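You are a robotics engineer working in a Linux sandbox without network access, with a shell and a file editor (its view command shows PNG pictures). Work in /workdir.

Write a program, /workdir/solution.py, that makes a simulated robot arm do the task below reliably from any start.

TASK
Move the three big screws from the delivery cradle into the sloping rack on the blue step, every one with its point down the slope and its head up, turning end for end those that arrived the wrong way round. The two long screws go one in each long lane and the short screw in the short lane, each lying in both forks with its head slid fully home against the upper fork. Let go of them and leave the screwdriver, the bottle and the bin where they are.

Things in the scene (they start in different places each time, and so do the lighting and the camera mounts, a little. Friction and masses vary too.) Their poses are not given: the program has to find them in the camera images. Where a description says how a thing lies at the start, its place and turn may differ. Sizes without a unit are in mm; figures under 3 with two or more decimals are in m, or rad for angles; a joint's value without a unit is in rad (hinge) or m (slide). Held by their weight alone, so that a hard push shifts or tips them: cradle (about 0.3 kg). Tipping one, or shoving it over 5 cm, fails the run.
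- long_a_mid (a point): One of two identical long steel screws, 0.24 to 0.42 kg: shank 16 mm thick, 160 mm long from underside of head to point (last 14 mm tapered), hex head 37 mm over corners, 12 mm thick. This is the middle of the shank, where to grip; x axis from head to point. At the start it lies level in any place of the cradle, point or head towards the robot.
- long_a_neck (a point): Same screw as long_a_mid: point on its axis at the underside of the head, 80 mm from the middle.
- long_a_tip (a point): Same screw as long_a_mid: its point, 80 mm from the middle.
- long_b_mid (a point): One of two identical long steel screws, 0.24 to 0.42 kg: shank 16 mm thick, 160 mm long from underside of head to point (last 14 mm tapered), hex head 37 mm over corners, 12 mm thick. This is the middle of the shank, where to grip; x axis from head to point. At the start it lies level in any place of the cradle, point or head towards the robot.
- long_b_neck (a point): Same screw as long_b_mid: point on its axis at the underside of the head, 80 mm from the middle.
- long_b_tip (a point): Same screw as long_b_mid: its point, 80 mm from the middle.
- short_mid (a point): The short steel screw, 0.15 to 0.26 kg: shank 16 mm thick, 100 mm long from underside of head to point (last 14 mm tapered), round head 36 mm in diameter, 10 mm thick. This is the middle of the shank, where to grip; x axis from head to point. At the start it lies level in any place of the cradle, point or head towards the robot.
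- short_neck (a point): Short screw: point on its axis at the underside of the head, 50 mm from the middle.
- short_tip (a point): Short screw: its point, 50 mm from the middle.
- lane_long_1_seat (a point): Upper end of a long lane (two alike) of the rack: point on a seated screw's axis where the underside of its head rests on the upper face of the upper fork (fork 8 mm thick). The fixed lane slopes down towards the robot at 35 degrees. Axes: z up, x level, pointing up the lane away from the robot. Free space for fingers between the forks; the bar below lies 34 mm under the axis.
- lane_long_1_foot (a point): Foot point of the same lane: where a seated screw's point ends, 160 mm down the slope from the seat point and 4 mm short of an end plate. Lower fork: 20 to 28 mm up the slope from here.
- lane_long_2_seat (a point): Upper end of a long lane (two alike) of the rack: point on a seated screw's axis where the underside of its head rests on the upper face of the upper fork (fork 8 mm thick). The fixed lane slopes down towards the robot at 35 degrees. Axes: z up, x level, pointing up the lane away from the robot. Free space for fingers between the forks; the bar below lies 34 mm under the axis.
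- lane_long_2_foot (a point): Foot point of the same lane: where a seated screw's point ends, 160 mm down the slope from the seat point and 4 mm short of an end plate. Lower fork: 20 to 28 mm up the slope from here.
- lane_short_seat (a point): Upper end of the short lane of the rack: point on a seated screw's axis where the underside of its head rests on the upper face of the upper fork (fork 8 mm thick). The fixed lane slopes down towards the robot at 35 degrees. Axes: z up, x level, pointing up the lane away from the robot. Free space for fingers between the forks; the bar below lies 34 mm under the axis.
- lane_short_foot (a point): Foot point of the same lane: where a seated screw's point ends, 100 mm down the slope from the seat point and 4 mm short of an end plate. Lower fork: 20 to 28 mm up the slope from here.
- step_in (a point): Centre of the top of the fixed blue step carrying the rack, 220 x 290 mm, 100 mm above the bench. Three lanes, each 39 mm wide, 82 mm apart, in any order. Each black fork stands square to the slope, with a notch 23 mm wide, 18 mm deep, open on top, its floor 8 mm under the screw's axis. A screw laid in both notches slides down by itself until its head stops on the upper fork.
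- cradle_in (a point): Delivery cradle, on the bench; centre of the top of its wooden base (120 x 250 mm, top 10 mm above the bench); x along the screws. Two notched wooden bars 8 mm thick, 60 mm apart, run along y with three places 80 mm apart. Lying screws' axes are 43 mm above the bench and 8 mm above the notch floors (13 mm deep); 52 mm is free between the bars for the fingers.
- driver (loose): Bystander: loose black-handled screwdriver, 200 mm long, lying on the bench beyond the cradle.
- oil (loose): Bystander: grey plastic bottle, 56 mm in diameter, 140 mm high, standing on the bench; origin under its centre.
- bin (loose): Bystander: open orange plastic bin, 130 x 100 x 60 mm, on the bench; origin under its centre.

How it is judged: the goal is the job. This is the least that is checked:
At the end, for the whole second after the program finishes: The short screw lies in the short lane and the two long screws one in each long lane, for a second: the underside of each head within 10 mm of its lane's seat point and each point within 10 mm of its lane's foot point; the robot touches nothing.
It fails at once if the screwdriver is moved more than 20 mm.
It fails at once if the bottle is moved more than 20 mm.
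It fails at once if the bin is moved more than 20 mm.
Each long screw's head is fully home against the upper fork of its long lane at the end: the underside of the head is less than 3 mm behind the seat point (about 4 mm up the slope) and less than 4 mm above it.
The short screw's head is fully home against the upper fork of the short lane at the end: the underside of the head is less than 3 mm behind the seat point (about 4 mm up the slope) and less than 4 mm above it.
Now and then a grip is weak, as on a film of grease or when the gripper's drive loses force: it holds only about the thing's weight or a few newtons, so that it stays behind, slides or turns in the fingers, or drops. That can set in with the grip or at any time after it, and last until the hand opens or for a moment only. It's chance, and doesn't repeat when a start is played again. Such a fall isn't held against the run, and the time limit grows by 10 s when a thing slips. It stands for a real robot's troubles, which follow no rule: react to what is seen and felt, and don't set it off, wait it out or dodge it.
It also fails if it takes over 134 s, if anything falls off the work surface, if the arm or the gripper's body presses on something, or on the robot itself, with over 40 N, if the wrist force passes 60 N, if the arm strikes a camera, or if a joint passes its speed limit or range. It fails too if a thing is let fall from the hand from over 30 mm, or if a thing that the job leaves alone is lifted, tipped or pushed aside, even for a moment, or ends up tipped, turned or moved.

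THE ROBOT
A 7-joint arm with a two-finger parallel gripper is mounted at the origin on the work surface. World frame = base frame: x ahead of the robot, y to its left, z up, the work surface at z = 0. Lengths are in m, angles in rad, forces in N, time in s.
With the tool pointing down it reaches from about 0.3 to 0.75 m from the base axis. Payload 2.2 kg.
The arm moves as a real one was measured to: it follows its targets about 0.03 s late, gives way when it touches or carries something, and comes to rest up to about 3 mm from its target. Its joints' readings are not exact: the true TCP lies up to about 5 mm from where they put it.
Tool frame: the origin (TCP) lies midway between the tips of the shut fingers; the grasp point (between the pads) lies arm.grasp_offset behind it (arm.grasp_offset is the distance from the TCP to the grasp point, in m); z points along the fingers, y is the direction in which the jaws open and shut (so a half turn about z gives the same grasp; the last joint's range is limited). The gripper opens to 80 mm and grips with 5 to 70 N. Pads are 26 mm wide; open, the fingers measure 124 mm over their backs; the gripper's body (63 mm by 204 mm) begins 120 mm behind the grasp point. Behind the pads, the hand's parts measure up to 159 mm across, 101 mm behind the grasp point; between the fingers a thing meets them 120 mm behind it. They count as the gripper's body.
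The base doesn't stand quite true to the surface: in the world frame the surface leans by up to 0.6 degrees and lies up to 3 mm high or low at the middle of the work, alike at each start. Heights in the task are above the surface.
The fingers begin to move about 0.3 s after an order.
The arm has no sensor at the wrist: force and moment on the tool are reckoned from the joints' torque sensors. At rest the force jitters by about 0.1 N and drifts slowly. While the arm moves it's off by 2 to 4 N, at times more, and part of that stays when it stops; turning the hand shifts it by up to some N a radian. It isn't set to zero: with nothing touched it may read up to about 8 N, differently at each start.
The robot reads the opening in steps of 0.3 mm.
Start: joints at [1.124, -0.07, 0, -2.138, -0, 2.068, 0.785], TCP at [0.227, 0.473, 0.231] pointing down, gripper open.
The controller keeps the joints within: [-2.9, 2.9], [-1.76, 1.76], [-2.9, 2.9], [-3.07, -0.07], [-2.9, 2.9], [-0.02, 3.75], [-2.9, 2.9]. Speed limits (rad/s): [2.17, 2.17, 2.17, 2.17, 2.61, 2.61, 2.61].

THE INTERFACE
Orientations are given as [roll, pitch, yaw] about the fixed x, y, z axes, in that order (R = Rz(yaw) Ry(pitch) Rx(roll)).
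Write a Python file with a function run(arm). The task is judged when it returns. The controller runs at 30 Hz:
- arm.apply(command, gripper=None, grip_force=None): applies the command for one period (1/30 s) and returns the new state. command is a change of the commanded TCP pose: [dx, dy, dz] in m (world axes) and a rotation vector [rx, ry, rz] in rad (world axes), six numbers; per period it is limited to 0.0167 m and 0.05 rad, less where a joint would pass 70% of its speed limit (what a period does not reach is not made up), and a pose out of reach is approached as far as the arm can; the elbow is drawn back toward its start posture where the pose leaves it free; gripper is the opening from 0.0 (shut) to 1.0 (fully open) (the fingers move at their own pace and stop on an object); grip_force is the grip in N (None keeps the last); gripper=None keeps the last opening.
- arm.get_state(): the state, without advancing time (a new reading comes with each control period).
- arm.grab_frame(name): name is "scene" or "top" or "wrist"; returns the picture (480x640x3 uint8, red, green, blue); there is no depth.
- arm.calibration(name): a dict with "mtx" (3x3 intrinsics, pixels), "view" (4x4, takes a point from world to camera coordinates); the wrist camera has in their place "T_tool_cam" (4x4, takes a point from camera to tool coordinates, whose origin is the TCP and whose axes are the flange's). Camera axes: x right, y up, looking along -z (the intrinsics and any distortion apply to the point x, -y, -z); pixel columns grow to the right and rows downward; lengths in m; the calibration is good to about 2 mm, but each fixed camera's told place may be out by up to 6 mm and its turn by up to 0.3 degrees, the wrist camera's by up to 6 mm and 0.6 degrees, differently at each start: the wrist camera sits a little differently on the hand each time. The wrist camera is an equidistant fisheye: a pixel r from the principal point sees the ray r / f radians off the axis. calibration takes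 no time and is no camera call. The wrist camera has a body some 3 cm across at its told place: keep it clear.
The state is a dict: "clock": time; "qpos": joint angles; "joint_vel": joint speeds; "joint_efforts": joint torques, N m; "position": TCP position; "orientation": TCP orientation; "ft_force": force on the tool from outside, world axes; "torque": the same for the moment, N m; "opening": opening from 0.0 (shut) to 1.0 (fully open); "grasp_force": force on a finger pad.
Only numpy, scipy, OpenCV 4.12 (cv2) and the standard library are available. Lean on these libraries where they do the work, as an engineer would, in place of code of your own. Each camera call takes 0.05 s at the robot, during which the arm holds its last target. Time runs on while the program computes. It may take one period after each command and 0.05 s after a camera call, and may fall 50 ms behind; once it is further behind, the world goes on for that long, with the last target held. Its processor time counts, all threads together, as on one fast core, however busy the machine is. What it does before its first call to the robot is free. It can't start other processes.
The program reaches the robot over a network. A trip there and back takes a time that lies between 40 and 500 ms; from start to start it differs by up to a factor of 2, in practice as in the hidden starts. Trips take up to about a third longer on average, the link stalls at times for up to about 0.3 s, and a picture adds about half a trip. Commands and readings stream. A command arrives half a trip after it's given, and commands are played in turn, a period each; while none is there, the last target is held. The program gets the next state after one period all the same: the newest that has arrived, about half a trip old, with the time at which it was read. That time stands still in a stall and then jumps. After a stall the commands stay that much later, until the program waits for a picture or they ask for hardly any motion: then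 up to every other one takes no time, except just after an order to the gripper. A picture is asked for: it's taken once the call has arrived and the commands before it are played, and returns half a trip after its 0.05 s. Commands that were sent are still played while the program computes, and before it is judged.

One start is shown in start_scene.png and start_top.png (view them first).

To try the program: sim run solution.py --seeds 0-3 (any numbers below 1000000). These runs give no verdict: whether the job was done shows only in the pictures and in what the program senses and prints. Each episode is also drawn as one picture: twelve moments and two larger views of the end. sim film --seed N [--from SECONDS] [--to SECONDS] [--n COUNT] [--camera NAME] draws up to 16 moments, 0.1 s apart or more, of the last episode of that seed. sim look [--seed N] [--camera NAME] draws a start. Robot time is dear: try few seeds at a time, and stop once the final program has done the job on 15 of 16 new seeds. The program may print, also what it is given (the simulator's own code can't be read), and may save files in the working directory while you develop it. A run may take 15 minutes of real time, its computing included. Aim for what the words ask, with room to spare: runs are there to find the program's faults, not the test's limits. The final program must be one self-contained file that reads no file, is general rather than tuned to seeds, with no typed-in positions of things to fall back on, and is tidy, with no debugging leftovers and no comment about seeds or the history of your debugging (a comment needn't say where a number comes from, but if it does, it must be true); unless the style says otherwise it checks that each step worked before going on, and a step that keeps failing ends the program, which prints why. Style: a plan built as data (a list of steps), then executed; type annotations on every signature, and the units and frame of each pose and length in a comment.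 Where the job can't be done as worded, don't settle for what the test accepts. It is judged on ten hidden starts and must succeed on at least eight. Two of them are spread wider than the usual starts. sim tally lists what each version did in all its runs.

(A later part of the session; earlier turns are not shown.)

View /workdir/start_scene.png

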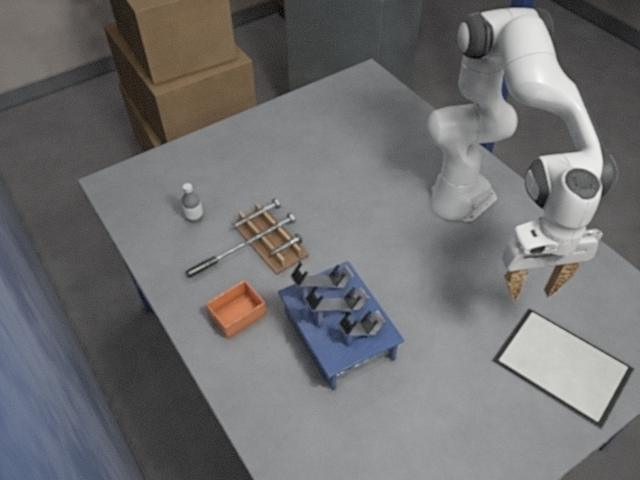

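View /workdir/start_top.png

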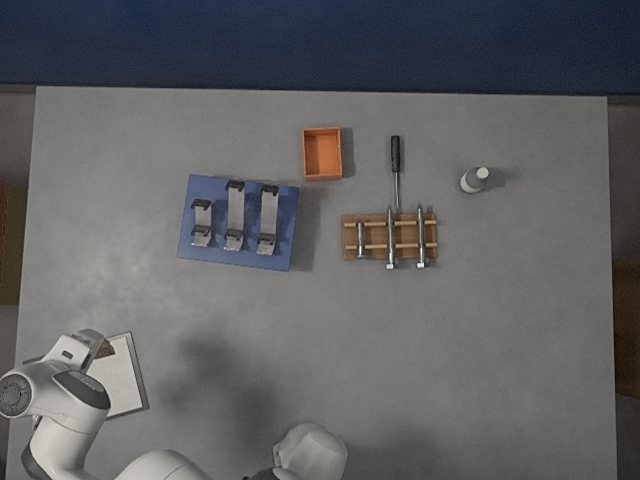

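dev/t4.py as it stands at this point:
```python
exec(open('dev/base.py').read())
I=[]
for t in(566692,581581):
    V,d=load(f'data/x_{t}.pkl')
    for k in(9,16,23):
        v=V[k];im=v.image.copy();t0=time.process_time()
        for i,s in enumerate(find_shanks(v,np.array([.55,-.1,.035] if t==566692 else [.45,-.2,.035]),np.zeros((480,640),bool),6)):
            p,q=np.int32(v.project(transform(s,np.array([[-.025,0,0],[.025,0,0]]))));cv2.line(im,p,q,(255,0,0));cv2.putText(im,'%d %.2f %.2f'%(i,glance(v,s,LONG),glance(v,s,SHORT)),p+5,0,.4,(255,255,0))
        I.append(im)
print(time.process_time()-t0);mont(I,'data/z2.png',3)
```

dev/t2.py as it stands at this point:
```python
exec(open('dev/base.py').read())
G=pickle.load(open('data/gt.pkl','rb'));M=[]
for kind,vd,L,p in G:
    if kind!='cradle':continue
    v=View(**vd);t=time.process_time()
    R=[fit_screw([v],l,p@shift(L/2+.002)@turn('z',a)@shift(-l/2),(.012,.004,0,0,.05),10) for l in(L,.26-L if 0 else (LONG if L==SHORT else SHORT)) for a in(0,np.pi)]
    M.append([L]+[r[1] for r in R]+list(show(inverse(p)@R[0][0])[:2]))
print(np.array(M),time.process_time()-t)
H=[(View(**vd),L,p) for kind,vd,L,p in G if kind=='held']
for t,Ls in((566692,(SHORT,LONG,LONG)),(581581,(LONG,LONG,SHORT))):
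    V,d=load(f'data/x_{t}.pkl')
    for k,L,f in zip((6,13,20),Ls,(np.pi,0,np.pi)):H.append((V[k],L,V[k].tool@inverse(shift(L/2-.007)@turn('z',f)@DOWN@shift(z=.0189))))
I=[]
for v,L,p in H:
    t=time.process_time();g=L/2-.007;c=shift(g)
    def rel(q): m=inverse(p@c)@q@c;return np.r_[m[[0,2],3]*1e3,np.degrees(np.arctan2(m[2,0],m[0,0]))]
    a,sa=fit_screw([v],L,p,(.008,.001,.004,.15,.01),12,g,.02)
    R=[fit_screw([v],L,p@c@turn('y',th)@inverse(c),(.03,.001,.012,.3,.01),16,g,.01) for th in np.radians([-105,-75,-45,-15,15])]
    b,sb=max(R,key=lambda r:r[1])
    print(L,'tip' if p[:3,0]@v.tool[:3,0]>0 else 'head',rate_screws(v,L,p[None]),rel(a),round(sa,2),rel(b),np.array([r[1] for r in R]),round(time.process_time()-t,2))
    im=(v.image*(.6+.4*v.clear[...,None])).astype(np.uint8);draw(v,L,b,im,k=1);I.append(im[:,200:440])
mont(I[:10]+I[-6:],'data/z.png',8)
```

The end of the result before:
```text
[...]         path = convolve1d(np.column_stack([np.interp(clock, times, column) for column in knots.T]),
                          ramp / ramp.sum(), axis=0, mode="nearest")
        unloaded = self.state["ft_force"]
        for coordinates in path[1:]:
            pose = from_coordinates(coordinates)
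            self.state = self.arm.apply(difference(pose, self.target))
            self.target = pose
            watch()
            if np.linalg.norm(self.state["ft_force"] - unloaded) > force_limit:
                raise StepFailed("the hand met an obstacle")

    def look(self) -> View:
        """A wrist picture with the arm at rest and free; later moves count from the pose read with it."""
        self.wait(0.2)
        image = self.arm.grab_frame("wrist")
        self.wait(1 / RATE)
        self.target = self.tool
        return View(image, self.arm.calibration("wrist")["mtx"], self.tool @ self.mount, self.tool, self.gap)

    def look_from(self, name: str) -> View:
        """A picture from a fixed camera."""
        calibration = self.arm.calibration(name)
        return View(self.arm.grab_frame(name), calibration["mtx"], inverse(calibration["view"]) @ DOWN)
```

```bash
cd /workdir && cat > dev/t8.py <<'E'
exec(open('dev/base.py').read())
V,d=load('data/v8_568155.pkl')
I=[]
for k,v in enumerate(V):
    if v.tool is not None and v.gap<.02:
        print(k,v.gap,d['shots'][k][2]['clock'],d['shots'][k][2]['grasp_force'])
        im=cv2.resize(v.image[120:400,250:390],None,fx=2.5,fy=2.5,interpolation=cv2.INTER_CUBIC)
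        for y in range(0,700,50): im[y,:60]=(255,0,0)
        I.append(im)
mont(I,'data/z.png',4,1)
E
python3 dev/t8.py
```

View /workdir/data/z.png

```text
5 0.012259378881987578 20.0417 50.000087320804596
6 0.012259378881987578 23.3333 49.999851286411285
7 0.012259378881987578 25.275 49.99990224838257
10 0.009705341614906833 44.6917 49.99989777803421
11 0.009705341614906833 47.8417 49.999917447566986
12 0.009705341614906833 50.1 49.999828934669495
15 0.009705341614906833 69.625 49.999406933784485
16 0.009705341614906833 72.6167 49.99923259019852
```

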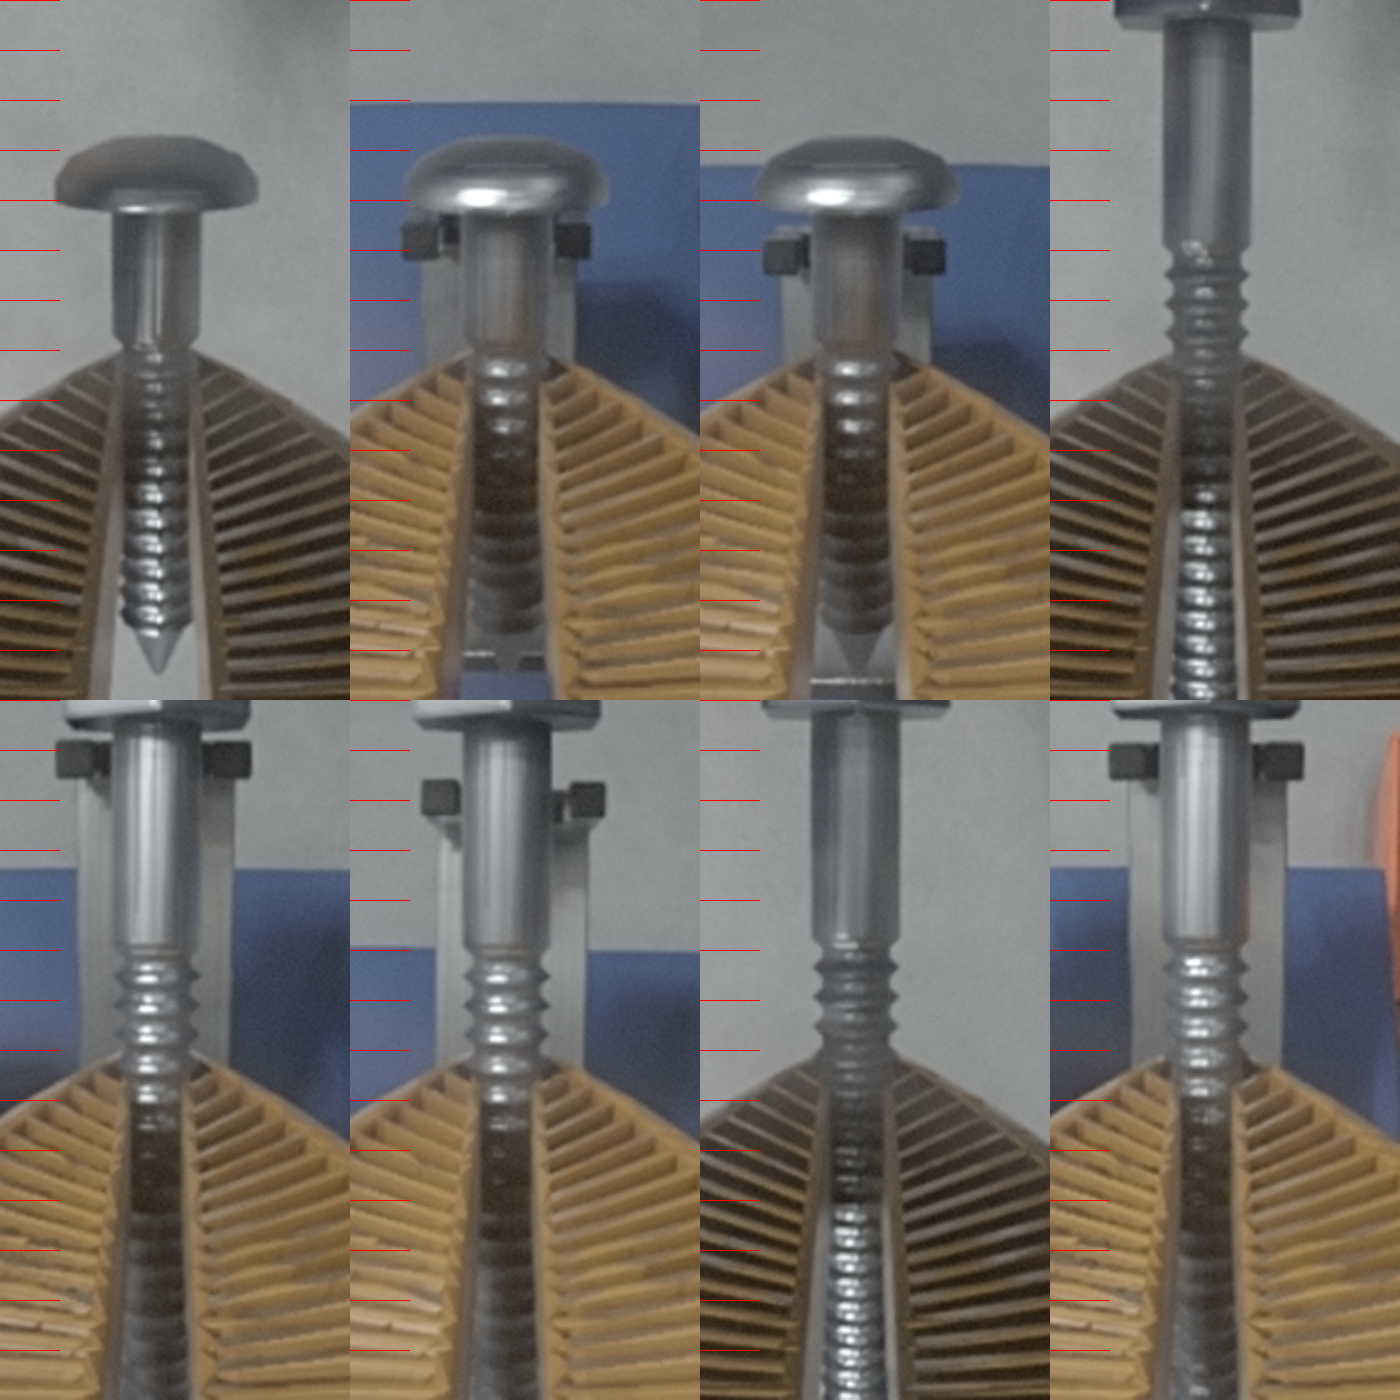

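```bash
cd /workdir && cat > dev/t9.py <<'E'
exec(open('dev/base.py').read())
out=[]
for f in sorted(glob.glob('data/v[1-8]_*.pkl')):
    V,d=load(f);s=''
    for k,v in enumerate(V):
        if v.tool is None: s+='T';continue
        held=.007<v.gap<.02
        s+=('B' if abs(v.tool[2,2])>.999 else 'H') if held else '.'
    print(f,s)
    for k in range(len(V)-1):
        if s[k:k+2]=='BH':
            v=V[k];c=[]
            for L,xs in((LONG,(.078,.06)),(SHORT,(.046,.03))):
              for x in xs:
                for flip in (0,1):
                  h=shift(z=-.016)@turn('z',np.pi*(1-flip))@turn('x',np.pi)@shift(-x)
                  p,r=fit_screw([v],L,v.tool@h,(.012,.001,.008,.35,.01),20,x);c.append((r,L,x,p))
            r,L,x,p=max(c,key=lambda c:c[0]);p,r=fit_screw([v],L,p,(.003,.001,.003,.08,.01),20,x)
            h=inverse(v.tool)@p
            print('   ',k,L,round(r,2),show(h),'hover',rate_screws(V[k+1],L,(V[k+1].tool@h)[None]).round(2))
            out.append((f,k,L,h,r,*[(w.image,w.matrix,w.camera,w.tool,w.gap) for w in V[k:k+2]]))
pickle.dump(out,open('data/inhand.pkl','wb'))
E
python3 dev/t9.py
```

```text
data/v1_551986.pkl T....BH..BH..BH.
    5 0.1 0.51 [-44.47  -0.32 -14.14 179.99  -1.16   0.42] hover [0.64]
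    9 0.16 0.72 [ 73.42   0.11 -12.28 180.     3.03 179.88] hover [0.47]
    13 0.16 0.7 [ 73.1   -0.01 -10.68 180.     3.92 179.92] hover [0.51]
data/v1_562177.pkl T....BH..BH..BHTT
    5 0.16 0.75 [ -74.69    1.97  -23.39 -180.      0.36   -0.57] hover [0.57]
    9 0.16 0.73 [-74.7    2.02 -15.81 179.99   2.35  -0.54] hover [0.6]
    13 0.1 0.57 [ -41.86    2.34  -18.44 -179.96   -3.81   -0.87] hover [0.33]
data/v1_567557.pkl T....BH..BH..BH.
    5 0.16 0.81 [-74.58   0.73 -17.9  180.     0.89  -0.5 ] hover [0.68]
    9 0.1 0.59 [ -42.74   -1.34  -17.97 -179.97    4.28    0.3 ] hover [0.42]
    13 0.16 0.77 [ -73.9    -1.92  -17.84 -179.99    0.58    0.42] hover [0.59]
data/v1_572370.pkl T....BH..BH..BH.
    5 0.1 0.5 [-44.47  -0.23 -17.36 179.99  -4.9    0.22] hover [0.58]
    9 0.16 0.83 [ 72.93   0.25 -16.63 180.     0.31 179.13] hover [0.55]
    13 0.16 0.82 [  73.62    0.44  -19.01 -180.     -0.22  179.25] hover [0.4]
data/v1_573689.pkl T....BH..BH..BH.
    5 0.16 0.82 [ -73.62   -1.85  -18.65 -180.     -0.68    0.35] hover [0.43]
    9 0.16 0.98 [ 72.61   0.07 -16.16 179.99   0.7  179.17] hover [0.46]
    13 0.1 0.71 [ 43.43   0.76 -19.02 179.99  -0.97 179.02] hover [0.26]
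data/v1_575227.pkl T....BHTT
    5 0.1 0.6 [-45.    -2.25 -19.29 179.99  -2.44   0.32] hover [0.07]
data/v1_575475.pkl T....BH..BH..BH.
    5 0.1 0.66 [-43.28  -0.28 -14.88 179.99   0.43   0.19] hover [0.53]
    9 0.16 0.79 [ -71.77    1.35  -19.77 -179.98   -2.6    -0.53] hover [0.57]
    13 0.16 0.84 [ -70.89    1.42  -20.36 -179.99   -3.11   -0.57] hover [0.45]
data/v1_576301.pkl T....BH..BH..BH.
    5 0.16 0.85 [ -72.44    0.95  -19.48 -179.99   -2.02   -0.39] hover [0.55]
    9 0.1 0.89 [ 42.44  -0.12 -22.07 180.     0.28 179.73] hover [0.59]
    13 0.16 1.14 [ 72.25  -0.09 -17.98 180.     1.49 179.86] hover [0.69]
data/v2_551986.pkl T....BH..BH..BH..
    5 0.1 0.65 [  40.53    0.09  -31.21  179.88  -13.52 -179.23] hover [0.28]
    9 0.16 0.83 [  73.65    0.14  -20.9  -180.      0.41 -179.69] hover [0.54]
    13 0.16 1.1 [  73.1    -0.72  -19.55  180.      0.03 -179.86] hover [0.61]
data/v2_575227.pkl T....BH..BH..BH..
    5 0.1 0.86 [  43.19   -0.51  -19.05  179.99    0.01 -179.17] hover [0.2]
    9 0.16 1.04 [  73.41   -0.55  -25.13 -180.     -1.45 -179.69] hover [0.5]
    13 0.16 0.99 [  77.13   -0.11  -18.05 -179.98    1.85 -179.2 ] hover [0.52]
data/v3_562177.pkl T....BHH..BH..B....B...B...BH..
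    5 0.16 0.84 [-71.74  -0.63 -17.95 180.    -0.42   0.41] hover [0.41]
    10 0.16 0.9 [ -79.55   -0.81  -15.38 -180.     -0.28    0.21] hover [0.52]
    27 0.1 0.87 [ 30.29  -0.25 -14.56 180.     0.44 179.57] hover [0.28]
data/v3_567557.pkl T.......BH.....BH..BH..
    8 0.16 1.11 [ 54.22  -0.31  -6.12 179.95   3.73 178.98] hover [0.65]
    15 0.1 0.93 [  33.89    0.62  -17.58 -180.     -0.33  179.89] hover [0.47]
    19 0.16 0.85 [ -74.94   -1.37  -14.7  -179.98    3.79    0.43] hover [0.69]
data/v3_573689.pkl T.......BH..B...BH..BH..
    8 0.16 1.17 [  56.91    0.33  -28.4   180.     -3.79 -179.91] hover [0.57]
    16 0.16 1.15 [  53.84    0.48  -12.22 -180.      0.64 -179.85] hover [0.58]
    20 0.1 1.02 [  45.01   -0.21  -22.6  -180.     -0.47  179.72] hover [0.47]
data/v3_576301.pkl T....B....B...B...BH..BH..BH..
    18 0.16 1.16 [  54.38    0.6   -14.1   180.     -0.87 -179.78] hover [0.68]
    22 0.1 0.97 [  42.52    0.36  -19.83 -179.99   -0.16 -179.61] hover [0.65]
    26 0.16 1.21 [ 76.71  -0.27 -19.63 180.     0.58 179.95] hover [0.83]
data/v4_547024.pkl T....BH..BH..BH..
    5 0.1 0.76 [-43.79   0.37 -19.9  180.     1.39  -0.28] hover [0.46]
    9 0.16 0.88 [-73.57   0.98 -19.14 179.98   4.95  -0.47] hover [0.56]
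    13 0.16 0.89 [-74.29   0.96 -17.41 180.     0.78  -0.17] hover [0.73]
data/v4_547627.pkl T....BH..B......BH..BH..
    5 0.1 0.75 [-38.21  -0.59 -15.93 179.97  -4.68   0.43] hover [0.38]
    16 0.16 0.72 [  56.41    0.61  -13.44 -180.     -1.38  179.87] hover [0.6]
    20 0.16 0.66 [ 76.91  -1.    -5.17 180.     7.04 179.83] hover [0.41]
data/v4_555191.pkl T....BH..BH..BH..
    5 0.16 1.24 [  74.19    0.03  -19.63 -180.      0.46 -179.93] hover [0.56]
    9 0.1 0.98 [  41.97   -0.66  -16.86 -180.      1.49 -179.79] hover [0.42]
    13 0.16 0.91 [  69.95   -0.69  -18.14 -180.      0.15 -179.33] hover [0.51]
data/v4_557765.pkl T....BH..BH..BH..
    5 0.16 0.88 [  75.3    -0.25  -17.22  180.      0.42 -179.28] hover [0.47]
    9 0.16 0.96 [  73.65   -0.35  -20.49  180.     -0.31 -179.68] hover [0.49]
    13 0.1 0.73 [-44.92   1.17 -20.33 180.     3.02  -0.53] hover [0.48]
data/v4_567564.pkl T....B...BH..BH..BH..
    9 0.16 0.78 [  54.05    0.93  -15.43 -180.     -0.92  179.92] hover [0.49]
    13 0.1 0.63 [ 45.62  -0.14 -17.43 179.99   1.54 179.57] hover [0.64]
    17 0.16 1.04 [ 77.32   0.55 -17.85 180.     1.04 179.85] hover [0.81]
data/v4_569240.pkl T....BH..BH..BH..
    5 0.16 1.1 [  70.68    0.42  -17.75 -180.      0.7  -179.86] hover [0.67]
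    9 0.1 0.69 [ -46.4    -0.43  -19.46 -179.99    1.13    0.29] hover [0.44]
    13 0.16 0.81 [ -73.15   -1.94  -16.21 -180.      2.28    0.02] hover [0.63]
data/v4_573908.pkl T....BH..BH..BH..
    5 0.16 0.97 [  76.93   -0.17  -16.99 -180.      1.99 -179.88] hover [0.64]
    9 0.16 0.83 [ 77.87   0.69  -9.42 180.     3.9  179.89] hover [0.5]
    13 0.1 0.89 [  42.11   -0.53  -22.33  180.     -0.68 -179.77] hover [0.32]
data/v4_578144.pkl T....BH..BH..BH..
    5 0.16 0.87 [-77.25   0.27 -19.   179.97   3.69  -0.63] hover [0.58]
    9 0.1 0.72 [ -41.2    -1.86  -20.16 -179.98    2.44    0.66] hover [0.48]
    13 0.16 0.77 [ -74.28   -2.17  -17.55 -179.99    1.02    0.28] hover [0.66]
data/v5_547024.pkl T....BH...BH..B...BH..BH..
    5 0.1 0.76 [-42.92   1.06 -17.7  179.97   4.05  -0.84] hover [0.4]
    10 0.1 1.0 [  34.59    0.28   -9.75 -180.      0.75 -179.66] hover [0.47]
    18 0.16 1.18 [  53.15   -0.07  -11.44  180.     -0.64 -179.84] hover [0.86]
    22 0.16 0.86 [-75.11   1.73 -17.83 180.     0.94  -0.49] hover [0.75]
data/v5_555191.pkl T....BH..BH.....BH..
    5 0.16 1.24 [ 74.05  -0.07 -21.14 180.    -0.12 179.88] hover [0.56]
    9 0.1 1.02 [  42.92   -0.58  -20.63  180.      0.5  -179.79] hover [0.39]
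    16 0.16 0.86 [  53.54   -0.54   -9.11 -179.99    1.6  -178.96] hover [0.47]
data/v5_569240.pkl T....B...BH..BH........
    9 0.16 0.91 [  52.13    0.38   -7.33 -179.99   -0.63  179.24] hover [0.73]
    13 0.1 0.67 [ -45.48    0.06  -18.11 -180.      1.71   -0.1 ] hover [0.42]
data/v5_578144.pkl T....BH...BH.....BH..BH..
    5 0.16 0.86 [-76.79   0.59 -18.62 179.96   3.63  -0.82] hover [0.08]
    10 0.16 0.82 [  56.35    0.65  -14.4   180.     -0.71 -179.48] hover [0.56]
    17 0.1 0.51 [  34.57   -0.12   -9.67 -179.99    0.99 -179.79] hover [0.34]
    21 0.16 0.78 [ -78.     -2.59  -18.97 -179.99    1.06    0.59] hover [0.57]
data/v7_557765.pkl T....BH..B..T...BH..BH..
    5 0.16 0.9 [  74.69   -0.65  -18.79  180.     -0.14 -179.63] hover [0.46]
    16 0.16 0.93 [  52.23   -0.3   -12.22  180.     -0.56 -179.61] hover [0.56]
    20 0.1 0.72 [ -44.85    0.65  -19.52 -180.      2.31   -0.13] hover [0.47]
data/v7_567564.pkl T....B...BH..BH..BH..
    9 0.16 0.8 [  54.01   -0.06  -12.12 -180.     -0.42  179.22] hover [0.5]
    13 0.1 0.67 [ 45.3   -0.15 -16.73 179.99   1.63 179.61] hover [0.66]
    17 0.16 1.01 [ 77.58   0.38 -19.39 180.     0.19 179.78] hover [0.83]
data/v7_573908.pkl T....B...BH..BH..BH..
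    9 0.16 0.84 [  55.04   -0.47  -10.44 -180.     -0.61  179.86] hover [0.48]
    13 0.16 0.8 [ 77.2    0.17 -18.83 180.     0.68 179.76] hover [0.49]
    17 0.1 0.86 [ 41.86  -0.75 -21.66 180.    -0.31 179.99] hover [0.23]
data/v8_568155.pkl T....BHH..BHH..BH..
    5 0.1 1.04 [ 47.36   0.16 -22.89 180.    -0.48 179.8 ] hover [0.19]
    10 0.16 1.12 [  77.69    0.07  -11.   -179.97    5.49 -179.44] hover [0.37]
    15 0.16 1.07 [  79.6    -0.65   -9.54 -179.99    4.78 -179.76] hover [0.43]
```

```bash
cd /workdir && cat > dev/t10.py <<'E'
exec(open('dev/base.py').read())
from multiprocessing import Pool
D=pickle.load(open('data/inhand.pkl','rb'))
def margins(view,L,hold):
    e=view.tool@hold;pv=(inverse(hold)@shift(z=-.0189))[0,3]
    same=fit_screw([view],L,e,(.002,.001,.002,.03,.01),8,pv)[1]
    near=fit_screw([view],L,e,(.008,.001,.004,.15,.01),12,pv,.02)[1]
    far=max(fit_screw([view],L,e@shift(pv)@turn('y',a)@shift(-pv),(.3*L,.001,.012,.3,.01),16,pv,.01)[1] for a in np.radians(np.arange(-105,46,30)))
    return same,max(near,far)
def one(r):
    f,k,L,h,rt,b,hv=r;res=[];pv=(inverse(h)@shift(z=-.0189))[0,3]
    for nocol in(0,1):
        v=View(*hv)
        if nocol: v.__dict__['coloured']=np.zeros((480,640))
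        for g in(h,h@shift(pv)@turn('y',.21)@shift(-pv),h@shift(pv)@turn('y',.5)@shift(-pv),h@shift(.007)):
            res.append(margins(v,L,g))
    return f,k,L,np.array(res)
with Pool() as p: R=p.map(one,D)
for f,k,L,r in R: print(f[5:14],k,L,'same',r[[0,4],0],'gain',(r[:4,1]-r[:4,0]),(r[4:,1]-r[4:,0]))
E
nproc; OMP_NUM_THREADS=1 python3 dev/t10.py
```

```text
4
v1_551986 5 0.1 same [0.71 0.71] gain [-0.02  0.05  0.22  0.19] [-0.01  0.05  0.22  0.19]
v1_551986 9 0.16 same [0.59 0.57] gain [-0.04  0.12  0.36  0.14] [-0.01  0.1   0.33  0.11]
v1_551986 13 0.16 same [0.62 0.64] gain [-0.01  0.1   0.33  0.25] [-0.01  0.14  0.35  0.22]
v1_562177 5 0.16 same [0.65 0.64] gain [-0.04  0.22  0.33  0.1 ] [-0.02  0.19  0.34  0.11]
v1_562177 9 0.16 same [0.63 0.65] gain [-0.    0.19  0.31  0.11] [-0.02  0.19  0.32  0.11]
v1_562177 13 0.1 same [0.41 0.42] gain [-0.03  0.07  0.1   0.13] [-0.    0.08  0.11  0.13]
v1_567557 5 0.16 same [0.77 0.77] gain [-0.01  0.24  0.38  0.12] [-0.01  0.26  0.38  0.13]
v1_567557 9 0.1 same [0.57 0.58] gain [-0.02  0.17  0.22  0.03] [-0.02  0.16  0.18  0.02]
v1_567557 13 0.16 same [0.82 0.82] gain [-0.02  0.35  0.41  0.13] [-0.03  0.31  0.39  0.15]
v1_572370 5 0.1 same [0.66 0.66] gain [0.02 0.04 0.29 0.07] [0.02 0.04 0.29 0.07]
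v1_572370 9 0.16 same [0.82 0.84] gain [-0.04  0.32  0.49  0.24] [-0.08  0.32  0.51  0.19]
v1_572370 13 0.16 same [0.68 0.67] gain [-0.07  0.28  0.45  0.23] [-0.04  0.29  0.45  0.2 ]
v1_573689 5 0.16 same [0.51 0.57] gain [0.   0.09 0.23 0.12] [-0.02  0.11  0.21  0.11]
v1_573689 9 0.16 same [0.62 0.67] gain [-0.03  0.2   0.39  0.21] [-0.04  0.22  0.39  0.21]
v1_573689 13 0.1 same [0.42 0.48] gain [-0.02  0.05  0.29  0.21] [-0.02  0.06  0.26  0.17]
v1_575227 5 0.1 same [0.23 0.32] gain [0.01 0.03 0.18 0.06] [0.03 0.04 0.11 0.02]
v1_575475 5 0.1 same [0.59 0.59] gain [0.03 0.04 0.15 0.15] [0.03 0.03 0.14 0.16]
v1_575475 9 0.16 same [0.62 0.62] gain [0.02 0.22 0.35 0.22] [-0.    0.23  0.33  0.21]
v1_575475 13 0.16 same [0.5 0.5] gain [0.02 0.19 0.26 0.2 ] [0.02 0.17 0.25 0.2 ]
v1_576301 5 0.16 same [0.6  0.61] gain [-0.01  0.21  0.34  0.2 ] [-0.03  0.19  0.34  0.2 ]
v1_576301 9 0.1 same [0.65 0.65] gain [-0.01  0.29  0.41  0.27] [-0.02  0.32  0.4   0.23]
v1_576301 13 0.16 same [0.84 0.84] gain [-0.02  0.34  0.54  0.36] [-0.02  0.32  0.55  0.31]
v2_551986 5 0.1 same [0.31 0.46] gain [-0.02  0.18  0.19  0.23] [-0.02  0.18  0.3   0.2 ]
v2_551986 9 0.16 same [0.61 0.62] gain [0.02 0.3  0.45 0.31] [0.   0.28 0.45 0.26]
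v2_551986 13 0.16 same [0.66 0.69] gain [0.03 0.29 0.5  0.31] [0.   0.3  0.5  0.21]
v2_575227 5 0.1 same [0.29 0.4 ] gain [0.03 0.16 0.32 0.2 ] [-0.    0.15  0.29  0.11]
v2_575227 9 0.16 same [0.58 0.64] gain [0.03 0.34 0.51 0.25] [0.05 0.34 0.47 0.25]
v2_575227 13 0.16 same [0.59 0.68] gain [-0.01  0.24  0.49  0.22] [-0.01  0.29  0.45  0.16]
v3_562177 5 0.16 same [0.49 0.51] gain [0.14 0.27 0.4  0.14] [0.14 0.29 0.37 0.16]
v3_562177 10 0.16 same [0.58 0.6 ] gain [-0.01  0.13  0.32  0.17] [-0.    0.09  0.3   0.14]
v3_562177 27 0.1 same [0.38 0.46] gain [-0.01  0.22  0.28  0.27] [-0.01  0.22  0.24  0.26]
v3_567557 8 0.16 same [0.75 0.74] gain [-0.05  0.23  0.38  0.24] [-0.02  0.27  0.35  0.23]
v3_567557 15 0.1 same [0.6 0.6] gain [-0.01  0.25  0.4   0.27] [-0.01  0.27  0.42  0.23]
v3_567557 19 0.16 same [0.74 0.73] gain [-0.03  0.17  0.35  0.11] [-0.01  0.19  0.31  0.12]
v3_573689 8 0.16 same [0.74 0.78] gain [-0.04  0.33  0.54  0.24] [-0.04  0.35  0.48  0.16]
v3_573689 16 0.16 same [0.64 0.7 ] gain [-0.03  0.19  0.43  0.21] [-0.03  0.23  0.44  0.22]
v3_573689 20 0.1 same [0.51 0.58] gain [-0.    0.15  0.44  0.33] [-0.    0.17  0.45  0.27]
v3_576301 18 0.16 same [0.79 0.8 ] gain [-0.01  0.39  0.48  0.31] [-0.02  0.41  0.5   0.25]
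v3_576301 22 0.1 same [0.67 0.67] gain [-0.01  0.31  0.43  0.21] [-0.02  0.31  0.42  0.17]
v3_576301 26 0.16 same [0.85 0.86] gain [-0.01  0.4   0.51  0.32] [-0.02  0.43  0.52  0.31]
v4_547024 5 0.1 same [0.52 0.51] gain [-0.04  0.05  0.11  0.14] [-0.01  0.06  0.11  0.14]
v4_547024 9 0.16 same [0.61 0.61] gain [0.12 0.12 0.29 0.34] [0.11 0.13 0.3  0.33]
v4_547024 13 0.16 same [0.79 0.79] gain [-0.03  0.12  0.36  0.16] [-0.04  0.12  0.37  0.15]
v4_547627 5 0.1 same [0.41 0.41] gain [0.04 0.06 0.22 0.25] [0.03 0.05 0.24 0.24]
v4_547627 16 0.16 same [0.74 0.79] gain [0.   0.43 0.59 0.21] [0.01 0.45 0.62 0.15]
v4_547627 20 0.16 same [0.52 0.54] gain [-0.03  0.03  0.26  0.25] [-0.01  0.04  0.28  0.2 ]
v4_555191 5 0.16 same [0.6  0.66] gain [-0.    0.23  0.43  0.26] [-0.01  0.23  0.4   0.19]
v4_555191 9 0.1 same [0.5  0.55] gain [-0.02  0.16  0.38  0.16] [-0.02  0.15  0.36  0.15]
v4_555191 13 0.16 same [0.63 0.7 ] gain [0.02 0.23 0.39 0.25] [-0.01  0.22  0.39  0.23]
v4_557765 5 0.16 same [0.71 0.71] gain [-0.03  0.27  0.36  0.24] [-0.03  0.28  0.34  0.17]
v4_557765 9 0.16 same [0.69 0.7 ] gain [-0.03  0.34  0.39  0.21] [-0.04  0.36  0.43  0.19]
v4_557765 13 0.1 same [0.54 0.54] gain [-0.03  0.17  0.26  0.14] [-0.03  0.18  0.26  0.14]
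v4_567564 9 0.16 same [0.62 0.7 ] gain [0.07 0.26 0.4  0.33] [0.01 0.25 0.4  0.2 ]
v4_567564 13 0.1 same [0.69 0.69] gain [-0.02  0.23  0.47  0.19] [-0.01  0.24  0.46  0.15]
v4_567564 17 0.16 same [0.85 0.84] gain [-0.03  0.29  0.45  0.29] [-0.01  0.31  0.47  0.22]
v4_569240 5 0.16 same [0.76 0.76] gain [-0.03  0.34  0.47  0.26] [-0.03  0.35  0.47  0.27]
v4_569240 9 0.1 same [0.51 0.51] gain [-0.03  0.11  0.16  0.06] [-0.03  0.09  0.13  0.06]
v4_569240 13 0.16 same [0.72 0.73] gain [-0.01  0.27  0.38  0.02] [-0.02  0.28  0.38  0.01]
v4_573908 5 0.16 same [0.66 0.7 ] gain [-0.01  0.27  0.49  0.24] [-0.02  0.31  0.47  0.19]
v4_573908 9 0.16 same [0.61 0.65] gain [-0.03  0.12  0.37  0.18] [-0.04  0.13  0.35  0.15]
v4_573908 13 0.1 same [0.4  0.45] gain [-0.    0.14  0.38  0.24] [0.   0.17 0.34 0.2 ]
v4_578144 5 0.16 same [0.65 0.65] gain [-0.01  0.24  0.35  0.14] [-0.02  0.23  0.35  0.15]
v4_578144 9 0.1 same [0.51 0.51] gain [-0.03  0.08  0.17  0.04] [-0.02  0.07  0.19  0.03]
v4_578144 13 0.16 same [0.7  0.69] gain [-0.03  0.17  0.3   0.12] [-0.02  0.18  0.31  0.14]
v5_547024 5 0.1 same [0.5 0.5] gain [-0.    0.06  0.1   0.13] [0.   0.06 0.09 0.15]
v5_547024 10 0.1 same [0.5 0.5] gain [-0.02  0.14  0.28  0.26] [-0.01  0.16  0.29  0.22]
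v5_547024 18 0.16 same [0.9  0.92] gain [-0.01  0.36  0.54  0.28] [-0.01  0.39  0.57  0.26]
v5_547024 22 0.16 same [0.77 0.77] gain [-0.01  0.1   0.36  0.18] [-0.01  0.14  0.35  0.16]
v5_555191 5 0.16 same [0.61 0.64] gain [-0.02  0.26  0.4   0.29] [-0.02  0.22  0.36  0.22]
v5_555191 9 0.1 same [0.48 0.56] gain [-0.01  0.17  0.35  0.33] [-0.01  0.19  0.36  0.24]
v5_555191 16 0.16 same [0.62 0.71] gain [0.03 0.3  0.46 0.25] [-0.01  0.3   0.45  0.17]
v5_569240 9 0.16 same [0.87 0.9 ] gain [-0.02  0.43  0.55  0.17] [-0.02  0.45  0.57  0.14]
v5_569240 13 0.1 same [0.46 0.49] gain [-0.02  0.07  0.14  0.09] [-0.03  0.07  0.15  0.06]
v5_578144 5 0.16 same [0.14 0.37] gain [0.27 0.27 0.27 0.3 ] [0.03 0.04 0.04 0.11]
v5_578144 10 0.16 same [0.66 0.67] gain [-0.03  0.26  0.42  0.22] [0.   0.31 0.44 0.19]
v5_578144 17 0.1 same [0.41 0.43] gain [-0.02  0.11  0.25  0.19] [-0.02  0.13  0.26  0.11]
v5_578144 21 0.16 same [0.62 0.62] gain [-0.03  0.14  0.28  0.08] [-0.03  0.14  0.26  0.06]
v7_557765 5 0.16 same [0.77 0.78] gain [-0.    0.37  0.53  0.23] [-0.04  0.34  0.46  0.19]
v7_557765 16 0.16 same [0.66 0.68] gain [-0.03  0.33  0.46  0.19] [-0.03  0.35  0.45  0.22]
v7_557765 20 0.1 same [0.53 0.53] gain [-0.01  0.18  0.27  0.18] [-0.01  0.18  0.27  0.19]
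v7_567564 9 0.16 same [0.7  0.75] gain [0.02 0.24 0.39 0.32] [0.01 0.25 0.42 0.21]
v7_567564 13 0.1 same [0.72 0.73] gain [-0.02  0.27  0.52  0.23] [-0.02  0.24  0.51  0.2 ]
v7_567564 17 0.16 same [0.84 0.85] gain [-0.01  0.31  0.52  0.29] [-0.03  0.32  0.48  0.27]
v7_573908 9 0.16 same [0.54 0.65] gain [-0.    0.35  0.55  0.32] [-0.04  0.34  0.53  0.24]
v7_573908 13 0.16 same [0.6  0.65] gain [-0.05  0.21  0.47  0.27] [-0.03  0.23  0.41  0.23]
v7_573908 17 0.1 same [0.35 0.43] gain [-0.02  0.14  0.39  0.24] [-0.    0.16  0.36  0.22]
v8_568155 5 0.1 same [0.25 0.31] gain [0.01 0.11 0.3  0.21] [0.01 0.11 0.24 0.18]
v8_568155 10 0.16 same [0.47 0.52] gain [0.11 0.31 0.47 0.4 ] [0.12 0.35 0.46 0.4 ]
v8_568155 15 0.16 same [0.57 0.61] gain [-0.02  0.26  0.45  0.18] [0.   0.28 0.45 0.19]
```

```bash
cd /workdir && cat > dev/t11.py <<'E'
exec(open('dev/base.py').read())
from multiprocessing import Pool
D=pickle.load(open('data/inhand.pkl','rb'))
def margins(view,L,hold):
    e=view.tool@hold;pv=(inverse(hold)@shift(z=-.0189))[0,3]
    same=fit_screw([view],L,e,(.004,.001,.005,.09,.01),12,pv)[1]
    near=fit_screw([view],L,e,(.012,.001,.006,.3,.01),16,pv,.01)
    far=[fit_screw([view],L,e@shift(pv)@turn('y',a)@shift(-pv),(.3*L,.001,.012,.3,.01),16,pv,.01) for a in np.radians(np.arange(-105,46,30))]
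    p,r=best_fit([near,*far])
    return same,r,show(inverse(view.tool)@p)[4],show(inverse(view.tool)@p)[0]
def one(r):
    f,k,L,h,rt,b,hv=r;res=[];pv=(inverse(h)@shift(z=-.0189))[0,3]
    x=h[0,3];nom=h.copy()
    if abs(abs(x)-(.078 if L==LONG else .046))<.009: nom=shift(z=-.0189)@turn('z',np.pi*(x>0))@turn('x',np.pi)@shift(-(.078 if L==LONG else .046))
    for v in(View(*b),View(*hv)):
        for g in(nom,h@shift(pv)@turn('y',.26)@shift(-pv),h@shift(pv)@turn('y',.7)@shift(-pv),h@shift(.009)):
            res.append(margins(v,L,g))
    return f,k,L,np.array(res)
with Pool() as p: R=p.map(one,D)
for f,k,L,r in R: print(f[5:14],k,L,'same',r[[0,4],0],'gain',(r[:4,1]-r[:4,0]),(r[4:,1]-r[4:,0]),'best',r[[0,4],2:].round().ravel(), r[6,1].round(2))
A=np.array([r for *_,r in R]);G=A[...,1]-A[...,0]
for m in(.04,.06,.08,.1):print(m,((G>m)&(A[...,1]>.33)).mean(0))
E
OMP_NUM_THREADS=1 python3 dev/t11.py
```

```text
v1_551986 5 0.1 same [0.5  0.72] gain [-0.01  0.06  0.17  0.2 ] [-0.01  0.04  0.3   0.13] best [  3. -43.   2. -42.] 0.71
v1_551986 9 0.16 same [0.66 0.53] gain [0.03 0.16 0.58 0.16] [0.07 0.11 0.31 0.14] best [ 3. 73. -0. 73.] 0.57
v1_551986 13 0.16 same [0.64 0.56] gain [0.02 0.13 0.51 0.17] [0.06 0.1  0.37 0.1 ] best [-0. 73.  2. 72.] 0.61
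v1_562177 5 0.16 same [0.69 0.63] gain [-0.04  0.21  0.43  0.13] [-0.04  0.14  0.37  0.09] best [  0. -75.   1. -74.] 0.61
v1_562177 9 0.16 same [0.69 0.64] gain [-0.01  0.19  0.39  0.15] [-0.01  0.16  0.32  0.11] best [  1. -74.   1. -75.] 0.62
v1_562177 13 0.1 same [0.52 0.38] gain [-0.02  0.06  0.19  0.2 ] [0.   0.06 0.16 0.11] best [ -3. -42.   3. -41.] 0.38
v1_567557 5 0.16 same [0.81 0.8 ] gain [-0.03  0.27  0.47  0.17] [-0.02  0.24  0.38  0.15] best [  1. -75.  -0. -73.] 0.74
v1_567557 9 0.1 same [0.57 0.59] gain [-0.02 -0.    0.21  0.05] [-0.02  0.03  0.17  0.04] best [  3. -43.   2. -44.] 0.54
v1_567557 13 0.16 same [0.71 0.81] gain [-0.    0.28  0.42  0.11] [-0.01  0.27  0.44  0.15] best [  1. -76.   1. -72.] 0.79
v1_572370 5 0.1 same [0.5  0.69] gain [-0.02  0.07  0.17  0.15] [-0.01  0.04  0.29  0.07] best [ -1. -44.  -0. -41.] 0.68
v1_572370 9 0.16 same [0.73 0.88] gain [0.08 0.34 0.6  0.18] [0.1  0.36 0.47 0.26] best [ 0. 73.  1. 72.] 0.72
v1_572370 13 0.16 same [0.77 0.76] gain [0.01 0.36 0.6  0.21] [0.09 0.28 0.4  0.22] best [-1. 73.  1. 73.] 0.59
v1_573689 5 0.16 same [0.77 0.56] gain [-0.01  0.29  0.41  0.16] [0.   0.1  0.28 0.1 ] best [  1. -75.   1. -74.] 0.51
v1_573689 9 0.16 same [0.85 0.57] gain [0.06 0.52 0.75 0.17] [0.08 0.18 0.42 0.13] best [ 1. 72. -1. 73.] 0.59
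v1_573689 13 0.1 same [0.64 0.46] gain [0.02 0.37 0.56 0.21] [0.   0.03 0.36 0.21] best [ 1. 43.  6. 42.] 0.42
v1_575227 5 0.1 same [0.46 0.36] gain [0.   0.04 0.19 0.07] [-0.    0.02  0.13  0.  ] best [ -2. -43.  -0. -40.] 0.24
v1_575475 5 0.1 same [0.66 0.63] gain [-0.01  0.01  0.21  0.11] [-0.03  0.04  0.18  0.1 ] best [  3. -42.   0. -43.] 0.61
v1_575475 9 0.16 same [0.78 0.66] gain [-0.02  0.32  0.45  0.11] [-0.02  0.2   0.37  0.19] best [ -2. -72.   2. -73.] 0.63
v1_575475 13 0.16 same [0.81 0.54] gain [0.   0.32 0.5  0.14] [-0.03  0.17  0.3   0.15] best [ -1. -71.   0. -72.] 0.54
v1_576301 5 0.16 same [0.84 0.6 ] gain [-0.01  0.33  0.48  0.15] [-0.    0.18  0.35  0.2 ] best [ -3. -72.  -0. -73.] 0.59
v1_576301 9 0.1 same [0.88 0.66] gain [-0.01  0.48  0.72  0.22] [-0.01  0.32  0.4   0.19] best [ 1. 42.  2. 42.] 0.64
v1_576301 13 0.16 same [0.98 0.61] gain [0.14 0.57 0.88 0.3 ] [0.23 0.35 0.52 0.36] best [ 2. 72.  2. 72.] 0.82
v2_551986 5 0.1 same [0.3  0.11] gain [0.29 0.33 0.47 0.24] [0.18 0.13 0.2  0.19] best [-13.  40. -14.  42.] 0.3
v2_551986 9 0.16 same [0.81 0.65] gain [-0.02  0.36  0.68  0.29] [-0.02  0.26  0.4   0.17] best [ 1. 74.  1. 74.] 0.61
v2_551986 13 0.16 same [1.03 0.68] gain [0.01 0.6  0.91 0.27] [0.01 0.29 0.45 0.17] best [-0. 73. -0. 74.] 0.69
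v2_575227 5 0.1 same [0.83 0.31] gain [-0.02  0.35  0.64  0.33] [-0.    0.15  0.33  0.1 ] best [-0. 43.  7. 42.] 0.31
v2_575227 9 0.16 same [0.97 0.51] gain [0.03 0.53 0.74 0.28] [0.09 0.33 0.54 0.19] best [ 1. 73.  2. 72.] 0.62
v2_575227 13 0.16 same [0.92 0.55] gain [-0.01  0.45  0.74  0.28] [0.   0.27 0.53 0.17] best [ 2. 77.  1. 77.] 0.57
v3_562177 5 0.16 same [0.82 0.47] gain [-0.01  0.27  0.44  0.09] [0.19 0.21 0.37 0.12] best [ -0. -72.   8. -71.] 0.61
v3_562177 10 0.16 same [0.9  0.64] gain [-0.02  0.29  0.48  0.15] [-0.02  0.08  0.31  0.1 ] best [ -2. -79.   2. -79.] 0.56
v3_562177 27 0.1 same [0.87 0.39] gain [0.   0.4  0.49 0.27] [-0.02  0.21  0.31  0.16] best [ 0. 30. -3. 30.] 0.36
v3_567557 8 0.16 same [1.11 0.75] gain [0.   0.51 0.7  0.3 ] [-0.05  0.27  0.37  0.21] best [ 4. 54.  4. 54.] 0.67
v3_567557 15 0.1 same [0.93 0.61] gain [0.   0.47 0.61 0.33] [-0.02  0.24  0.41  0.27] best [-0. 34. -0. 33.] 0.59
v3_567557 19 0.16 same [0.84 0.73] gain [-0.02  0.29  0.41  0.13] [-0.02  0.2   0.34  0.1 ] best [  3. -75.   2. -74.] 0.71
v3_573689 8 0.16 same [1.17 0.75] gain [0.   0.58 0.87 0.22] [-0.01  0.32  0.62  0.19] best [-4. 57. -6. 57.] 0.69
v3_573689 16 0.16 same [1.15 0.63] gain [0.   0.62 0.78 0.29] [-0.01  0.21  0.44  0.17] best [ 1. 54.  2. 54.] 0.61
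v3_573689 20 0.1 same [1.02 0.52] gain [-0.01  0.51  0.79  0.31] [-0.    0.13  0.39  0.22] best [ 0. 45.  0. 45.] 0.52
v3_576301 18 0.16 same [1.16 0.79] gain [0.   0.63 0.78 0.26] [-0.01  0.38  0.47  0.31] best [-1. 54. -1. 54.] 0.76
v3_576301 22 0.1 same [0.96 0.67] gain [-0.    0.41  0.63  0.31] [-0.02  0.3   0.38  0.15] best [ 0. 42. -0. 42.] 0.65
v3_576301 26 0.16 same [1.2  0.84] gain [-0.    0.55  0.86  0.31] [0.   0.36 0.49 0.31] best [ 1. 77.  0. 77.] 0.81
v4_547024 5 0.1 same [0.75 0.51] gain [-0.01  0.06  0.22  0.16] [-0.01  0.07  0.18  0.14] best [ -0. -45.  -3. -46.] 0.49
v4_547024 9 0.16 same [0.85 0.75] gain [-0.01  0.22  0.42  0.18] [-0.01  0.09  0.4   0.24] best [  0. -74.   0. -73.] 0.74
v4_547024 13 0.16 same [0.88 0.75] gain [-0.02  0.28  0.56  0.14] [-0.    0.12  0.4   0.18] best [  1. -75.   1. -73.] 0.74
v4_547627 5 0.1 same [0.63 0.32] gain [0.1  0.02 0.33 0.19] [0.09 0.05 0.23 0.22] best [  6. -37.   7. -36.] 0.45
v4_547627 16 0.16 same [0.72 0.78] gain [0.   0.4  0.65 0.33] [-0.03  0.37  0.66  0.2 ] best [-1. 57.  0. 55.] 0.74
v4_547627 20 0.16 same [0.65 0.59] gain [-0.01  0.2   0.46  0.2 ] [-0.06  0.02  0.31  0.13] best [ 2. 76.  1. 76.] 0.51
v4_555191 5 0.16 same [1.23 0.61] gain [-0.01  0.55  0.91  0.31] [-0.    0.21  0.44  0.1 ] best [ 0. 74.  5. 75.] 0.6
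v4_555191 9 0.1 same [0.97 0.5 ] gain [-0.02  0.41  0.61  0.28] [-0.01  0.14  0.35  0.09] best [-1. 43.  2. 42.] 0.49
v4_555191 13 0.16 same [0.56 0.47] gain [0.27 0.33 0.56 0.27] [0.13 0.19 0.41 0.15] best [ 0. 70. -0. 69.] 0.63
v4_557765 5 0.16 same [0.83 0.91] gain [-0.02  0.38  0.72  0.32] [-0.04  0.21  0.35  0.22] best [ 0. 75. -1. 74.] 0.64
v4_557765 9 0.16 same [0.94 0.8 ] gain [0.01 0.57 0.84 0.31] [0.04 0.31 0.4  0.2 ] best [-0. 74. -0. 74.] 0.66
v4_557765 13 0.1 same [0.73 0.59] gain [-0.02  0.09  0.35  0.13] [-0.    0.08  0.26  0.08] best [  2. -45.   2. -45.] 0.51
v4_567564 9 0.16 same [0.78 0.66] gain [0.   0.32 0.5  0.27] [0.02 0.26 0.37 0.28] best [-1. 54.  1. 54.] 0.67
v4_567564 13 0.1 same [0.61 0.69] gain [-0.01  0.27  0.57  0.25] [-0.01  0.24  0.47  0.19] best [ 1. 46. -0. 46.] 0.67
v4_567564 17 0.16 same [1.02 0.85] gain [-0.02  0.43  0.71  0.3 ] [0.   0.28 0.49 0.22] best [ 1. 78.  2. 77.] 0.81
v4_569240 5 0.16 same [0.78 0.5 ] gain [0.29 0.59 0.86 0.31] [0.24 0.33 0.52 0.21] best [ 1. 71.  1. 71.] 0.72
v4_569240 9 0.1 same [0.68 0.53] gain [-0.02  0.11  0.3   0.14] [-0.02  0.03  0.21  0.06] best [ -1. -47.   1. -46.] 0.48
v4_569240 13 0.16 same [0.62 0.59] gain [0.05 0.28 0.54 0.02] [0.1  0.24 0.42 0.02] best [  0. -70.   2. -70.] 0.7
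v4_573908 5 0.16 same [0.95 0.65] gain [-0.01  0.44  0.67  0.32] [-0.01  0.28  0.56  0.16] best [ 1. 77.  1. 77.] 0.62
v4_573908 9 0.16 same [0.82 0.63] gain [-0.02  0.28  0.59  0.28] [-0.01  0.12  0.41  0.06] best [ 4. 78.  0. 77.] 0.58
v4_573908 13 0.1 same [0.89 0.4 ] gain [-0.02  0.48  0.66  0.25] [0.   0.08 0.34 0.14] best [-0. 42.  1. 41.] 0.39
v4_578144 5 0.16 same [0.85 0.63] gain [-0.02  0.16  0.56  0.11] [-0.02  0.2   0.36  0.14] best [  3. -78.   1. -78.] 0.65
v4_578144 9 0.1 same [0.67 0.5 ] gain [-0.    0.09  0.3   0.15] [-0.01  0.05  0.18 -0.  ] best [  2. -42.   2. -42.] 0.48
v4_578144 13 0.16 same [0.64 0.7 ] gain [-0.02  0.28  0.43  0.13] [-0.02  0.15  0.32  0.13] best [  1. -75.   1. -76.] 0.66
v5_547024 5 0.1 same [0.75 0.51] gain [-0.02  0.03  0.21  0.13] [-0.02  0.03  0.13  0.13] best [  3. -43.  -0. -44.] 0.5
v5_547024 10 0.1 same [1.   0.49] gain [0.   0.43 0.58 0.26] [-0.01  0.13  0.31  0.19] best [ 1. 35.  0. 34.] 0.47
v5_547024 18 0.16 same [1.18 0.91] gain [0.   0.58 0.75 0.3 ] [-0.02  0.36  0.55  0.27] best [-1. 53. -0. 53.] 0.85
v5_547024 22 0.16 same [0.85 0.79] gain [-0.02  0.23  0.49  0.16] [-0.04  0.14  0.39  0.17] best [  0. -75.   0. -75.] 0.74
v5_555191 5 0.16 same [1.23 0.62] gain [-0.01  0.59  0.9   0.31] [-0.02  0.24  0.42  0.14] best [ 1. 74.  4. 75.] 0.6
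v5_555191 9 0.1 same [1.   0.49] gain [-0.03  0.48  0.65  0.32] [-0.01  0.12  0.37  0.11] best [-1. 43.  2. 41.] 0.47
v5_555191 16 0.16 same [0.87 0.66] gain [-0.01  0.36  0.56  0.3 ] [-0.01  0.28  0.49  0.19] best [ 2. 54.  2. 53.] 0.61
v5_569240 9 0.16 same [0.91 0.88] gain [0.   0.53 0.6  0.22] [-0.03  0.41  0.59  0.17] best [-1. 52. -1. 53.] 0.84
v5_569240 13 0.1 same [0.65 0.45] gain [-0.    0.09  0.25  0.15] [-0.01  0.01  0.16  0.07] best [  1. -46.   2. -45.] 0.44
v5_578144 5 0.16 same [0.84 0.15] gain [-0.03  0.16  0.56  0.12] [0.34 0.28 0.28 0.31] best [  3. -77.  36. -46.] 0.43
v5_578144 10 0.16 same [0.82 0.66] gain [0.   0.4  0.51 0.26] [-0.02  0.25  0.47  0.22] best [-1. 56. -2. 56.] 0.64
v5_578144 17 0.1 same [0.51 0.42] gain [0.   0.24 0.37 0.23] [-0.01  0.12  0.29  0.13] best [ 1. 35.  1. 33.] 0.4
v5_578144 21 0.16 same [0.55 0.65] gain [0.02 0.28 0.42 0.12] [-0.02  0.13  0.29  0.08] best [  2. -78.  -0. -78.] 0.59
v7_557765 5 0.16 same [0.82 0.89] gain [0.01 0.46 0.71 0.3 ] [-0.02  0.34  0.43  0.24] best [-0. 75. -0. 75.] 0.69
v7_557765 16 0.16 same [0.93 0.66] gain [0.   0.54 0.78 0.28] [-0.02  0.31  0.4   0.21] best [-1. 52. -1. 52.] 0.62
v7_557765 20 0.1 same [0.72 0.57] gain [-0.02  0.05  0.33  0.12] [-0.02  0.11  0.26  0.12] best [  4. -44.   3. -46.] 0.52
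v7_567564 9 0.16 same [0.8  0.78] gain [0.   0.34 0.55 0.31] [-0.05  0.25  0.39  0.28] best [-0. 54.  0. 53.] 0.7
v7_567564 13 0.1 same [0.65 0.73] gain [-0.01  0.21  0.56  0.22] [-0.01  0.25  0.44  0.2 ] best [-1. 47.  1. 46.] 0.7
v7_567564 17 0.16 same [0.99 0.86] gain [-0.    0.44  0.68  0.32] [-0.01  0.29  0.55  0.27] best [ 0. 77.  1. 77.] 0.83
v7_573908 9 0.16 same [0.84 0.57] gain [0.   0.36 0.58 0.24] [0.   0.32 0.58 0.32] best [-1. 55.  2. 55.] 0.55
v7_573908 13 0.16 same [0.8  0.58] gain [-0.    0.37  0.65  0.33] [-0.    0.24  0.49  0.1 ] best [ 4. 78. -0. 77.] 0.56
v7_573908 17 0.1 same [0.81 0.34] gain [0.01 0.48 0.62 0.28] [-0.    0.1   0.41  0.12] best [-2. 42.  2. 41.] 0.35
v8_568155 5 0.1 same [1.03 0.29] gain [-0.01  0.49  0.78  0.31] [-0.01  0.08  0.34  0.11] best [ -1.  47. -49.  50.] 0.26
v8_568155 10 0.16 same [1.1  0.46] gain [-0.02  0.56  0.78  0.35] [0.07 0.27 0.56 0.26] best [ 6. 77. 10. 76.] 0.57
v8_568155 15 0.16 same [1.06 0.57] gain [-0.    0.47  0.73  0.37] [-0.02  0.18  0.43  0.16] best [ 3. 79.  8. 78.] 0.53
0.04 [0.09 0.96 1.   0.99 0.17 0.85 0.96 0.92]
0.06 [0.08 0.9  1.   0.98 0.16 0.83 0.96 0.91]
0.08 [0.06 0.89 1.   0.97 0.12 0.81 0.96 0.87]
0.1 [0.04 0.85 1.   0.96 0.07 0.74 0.96 0.81]
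```

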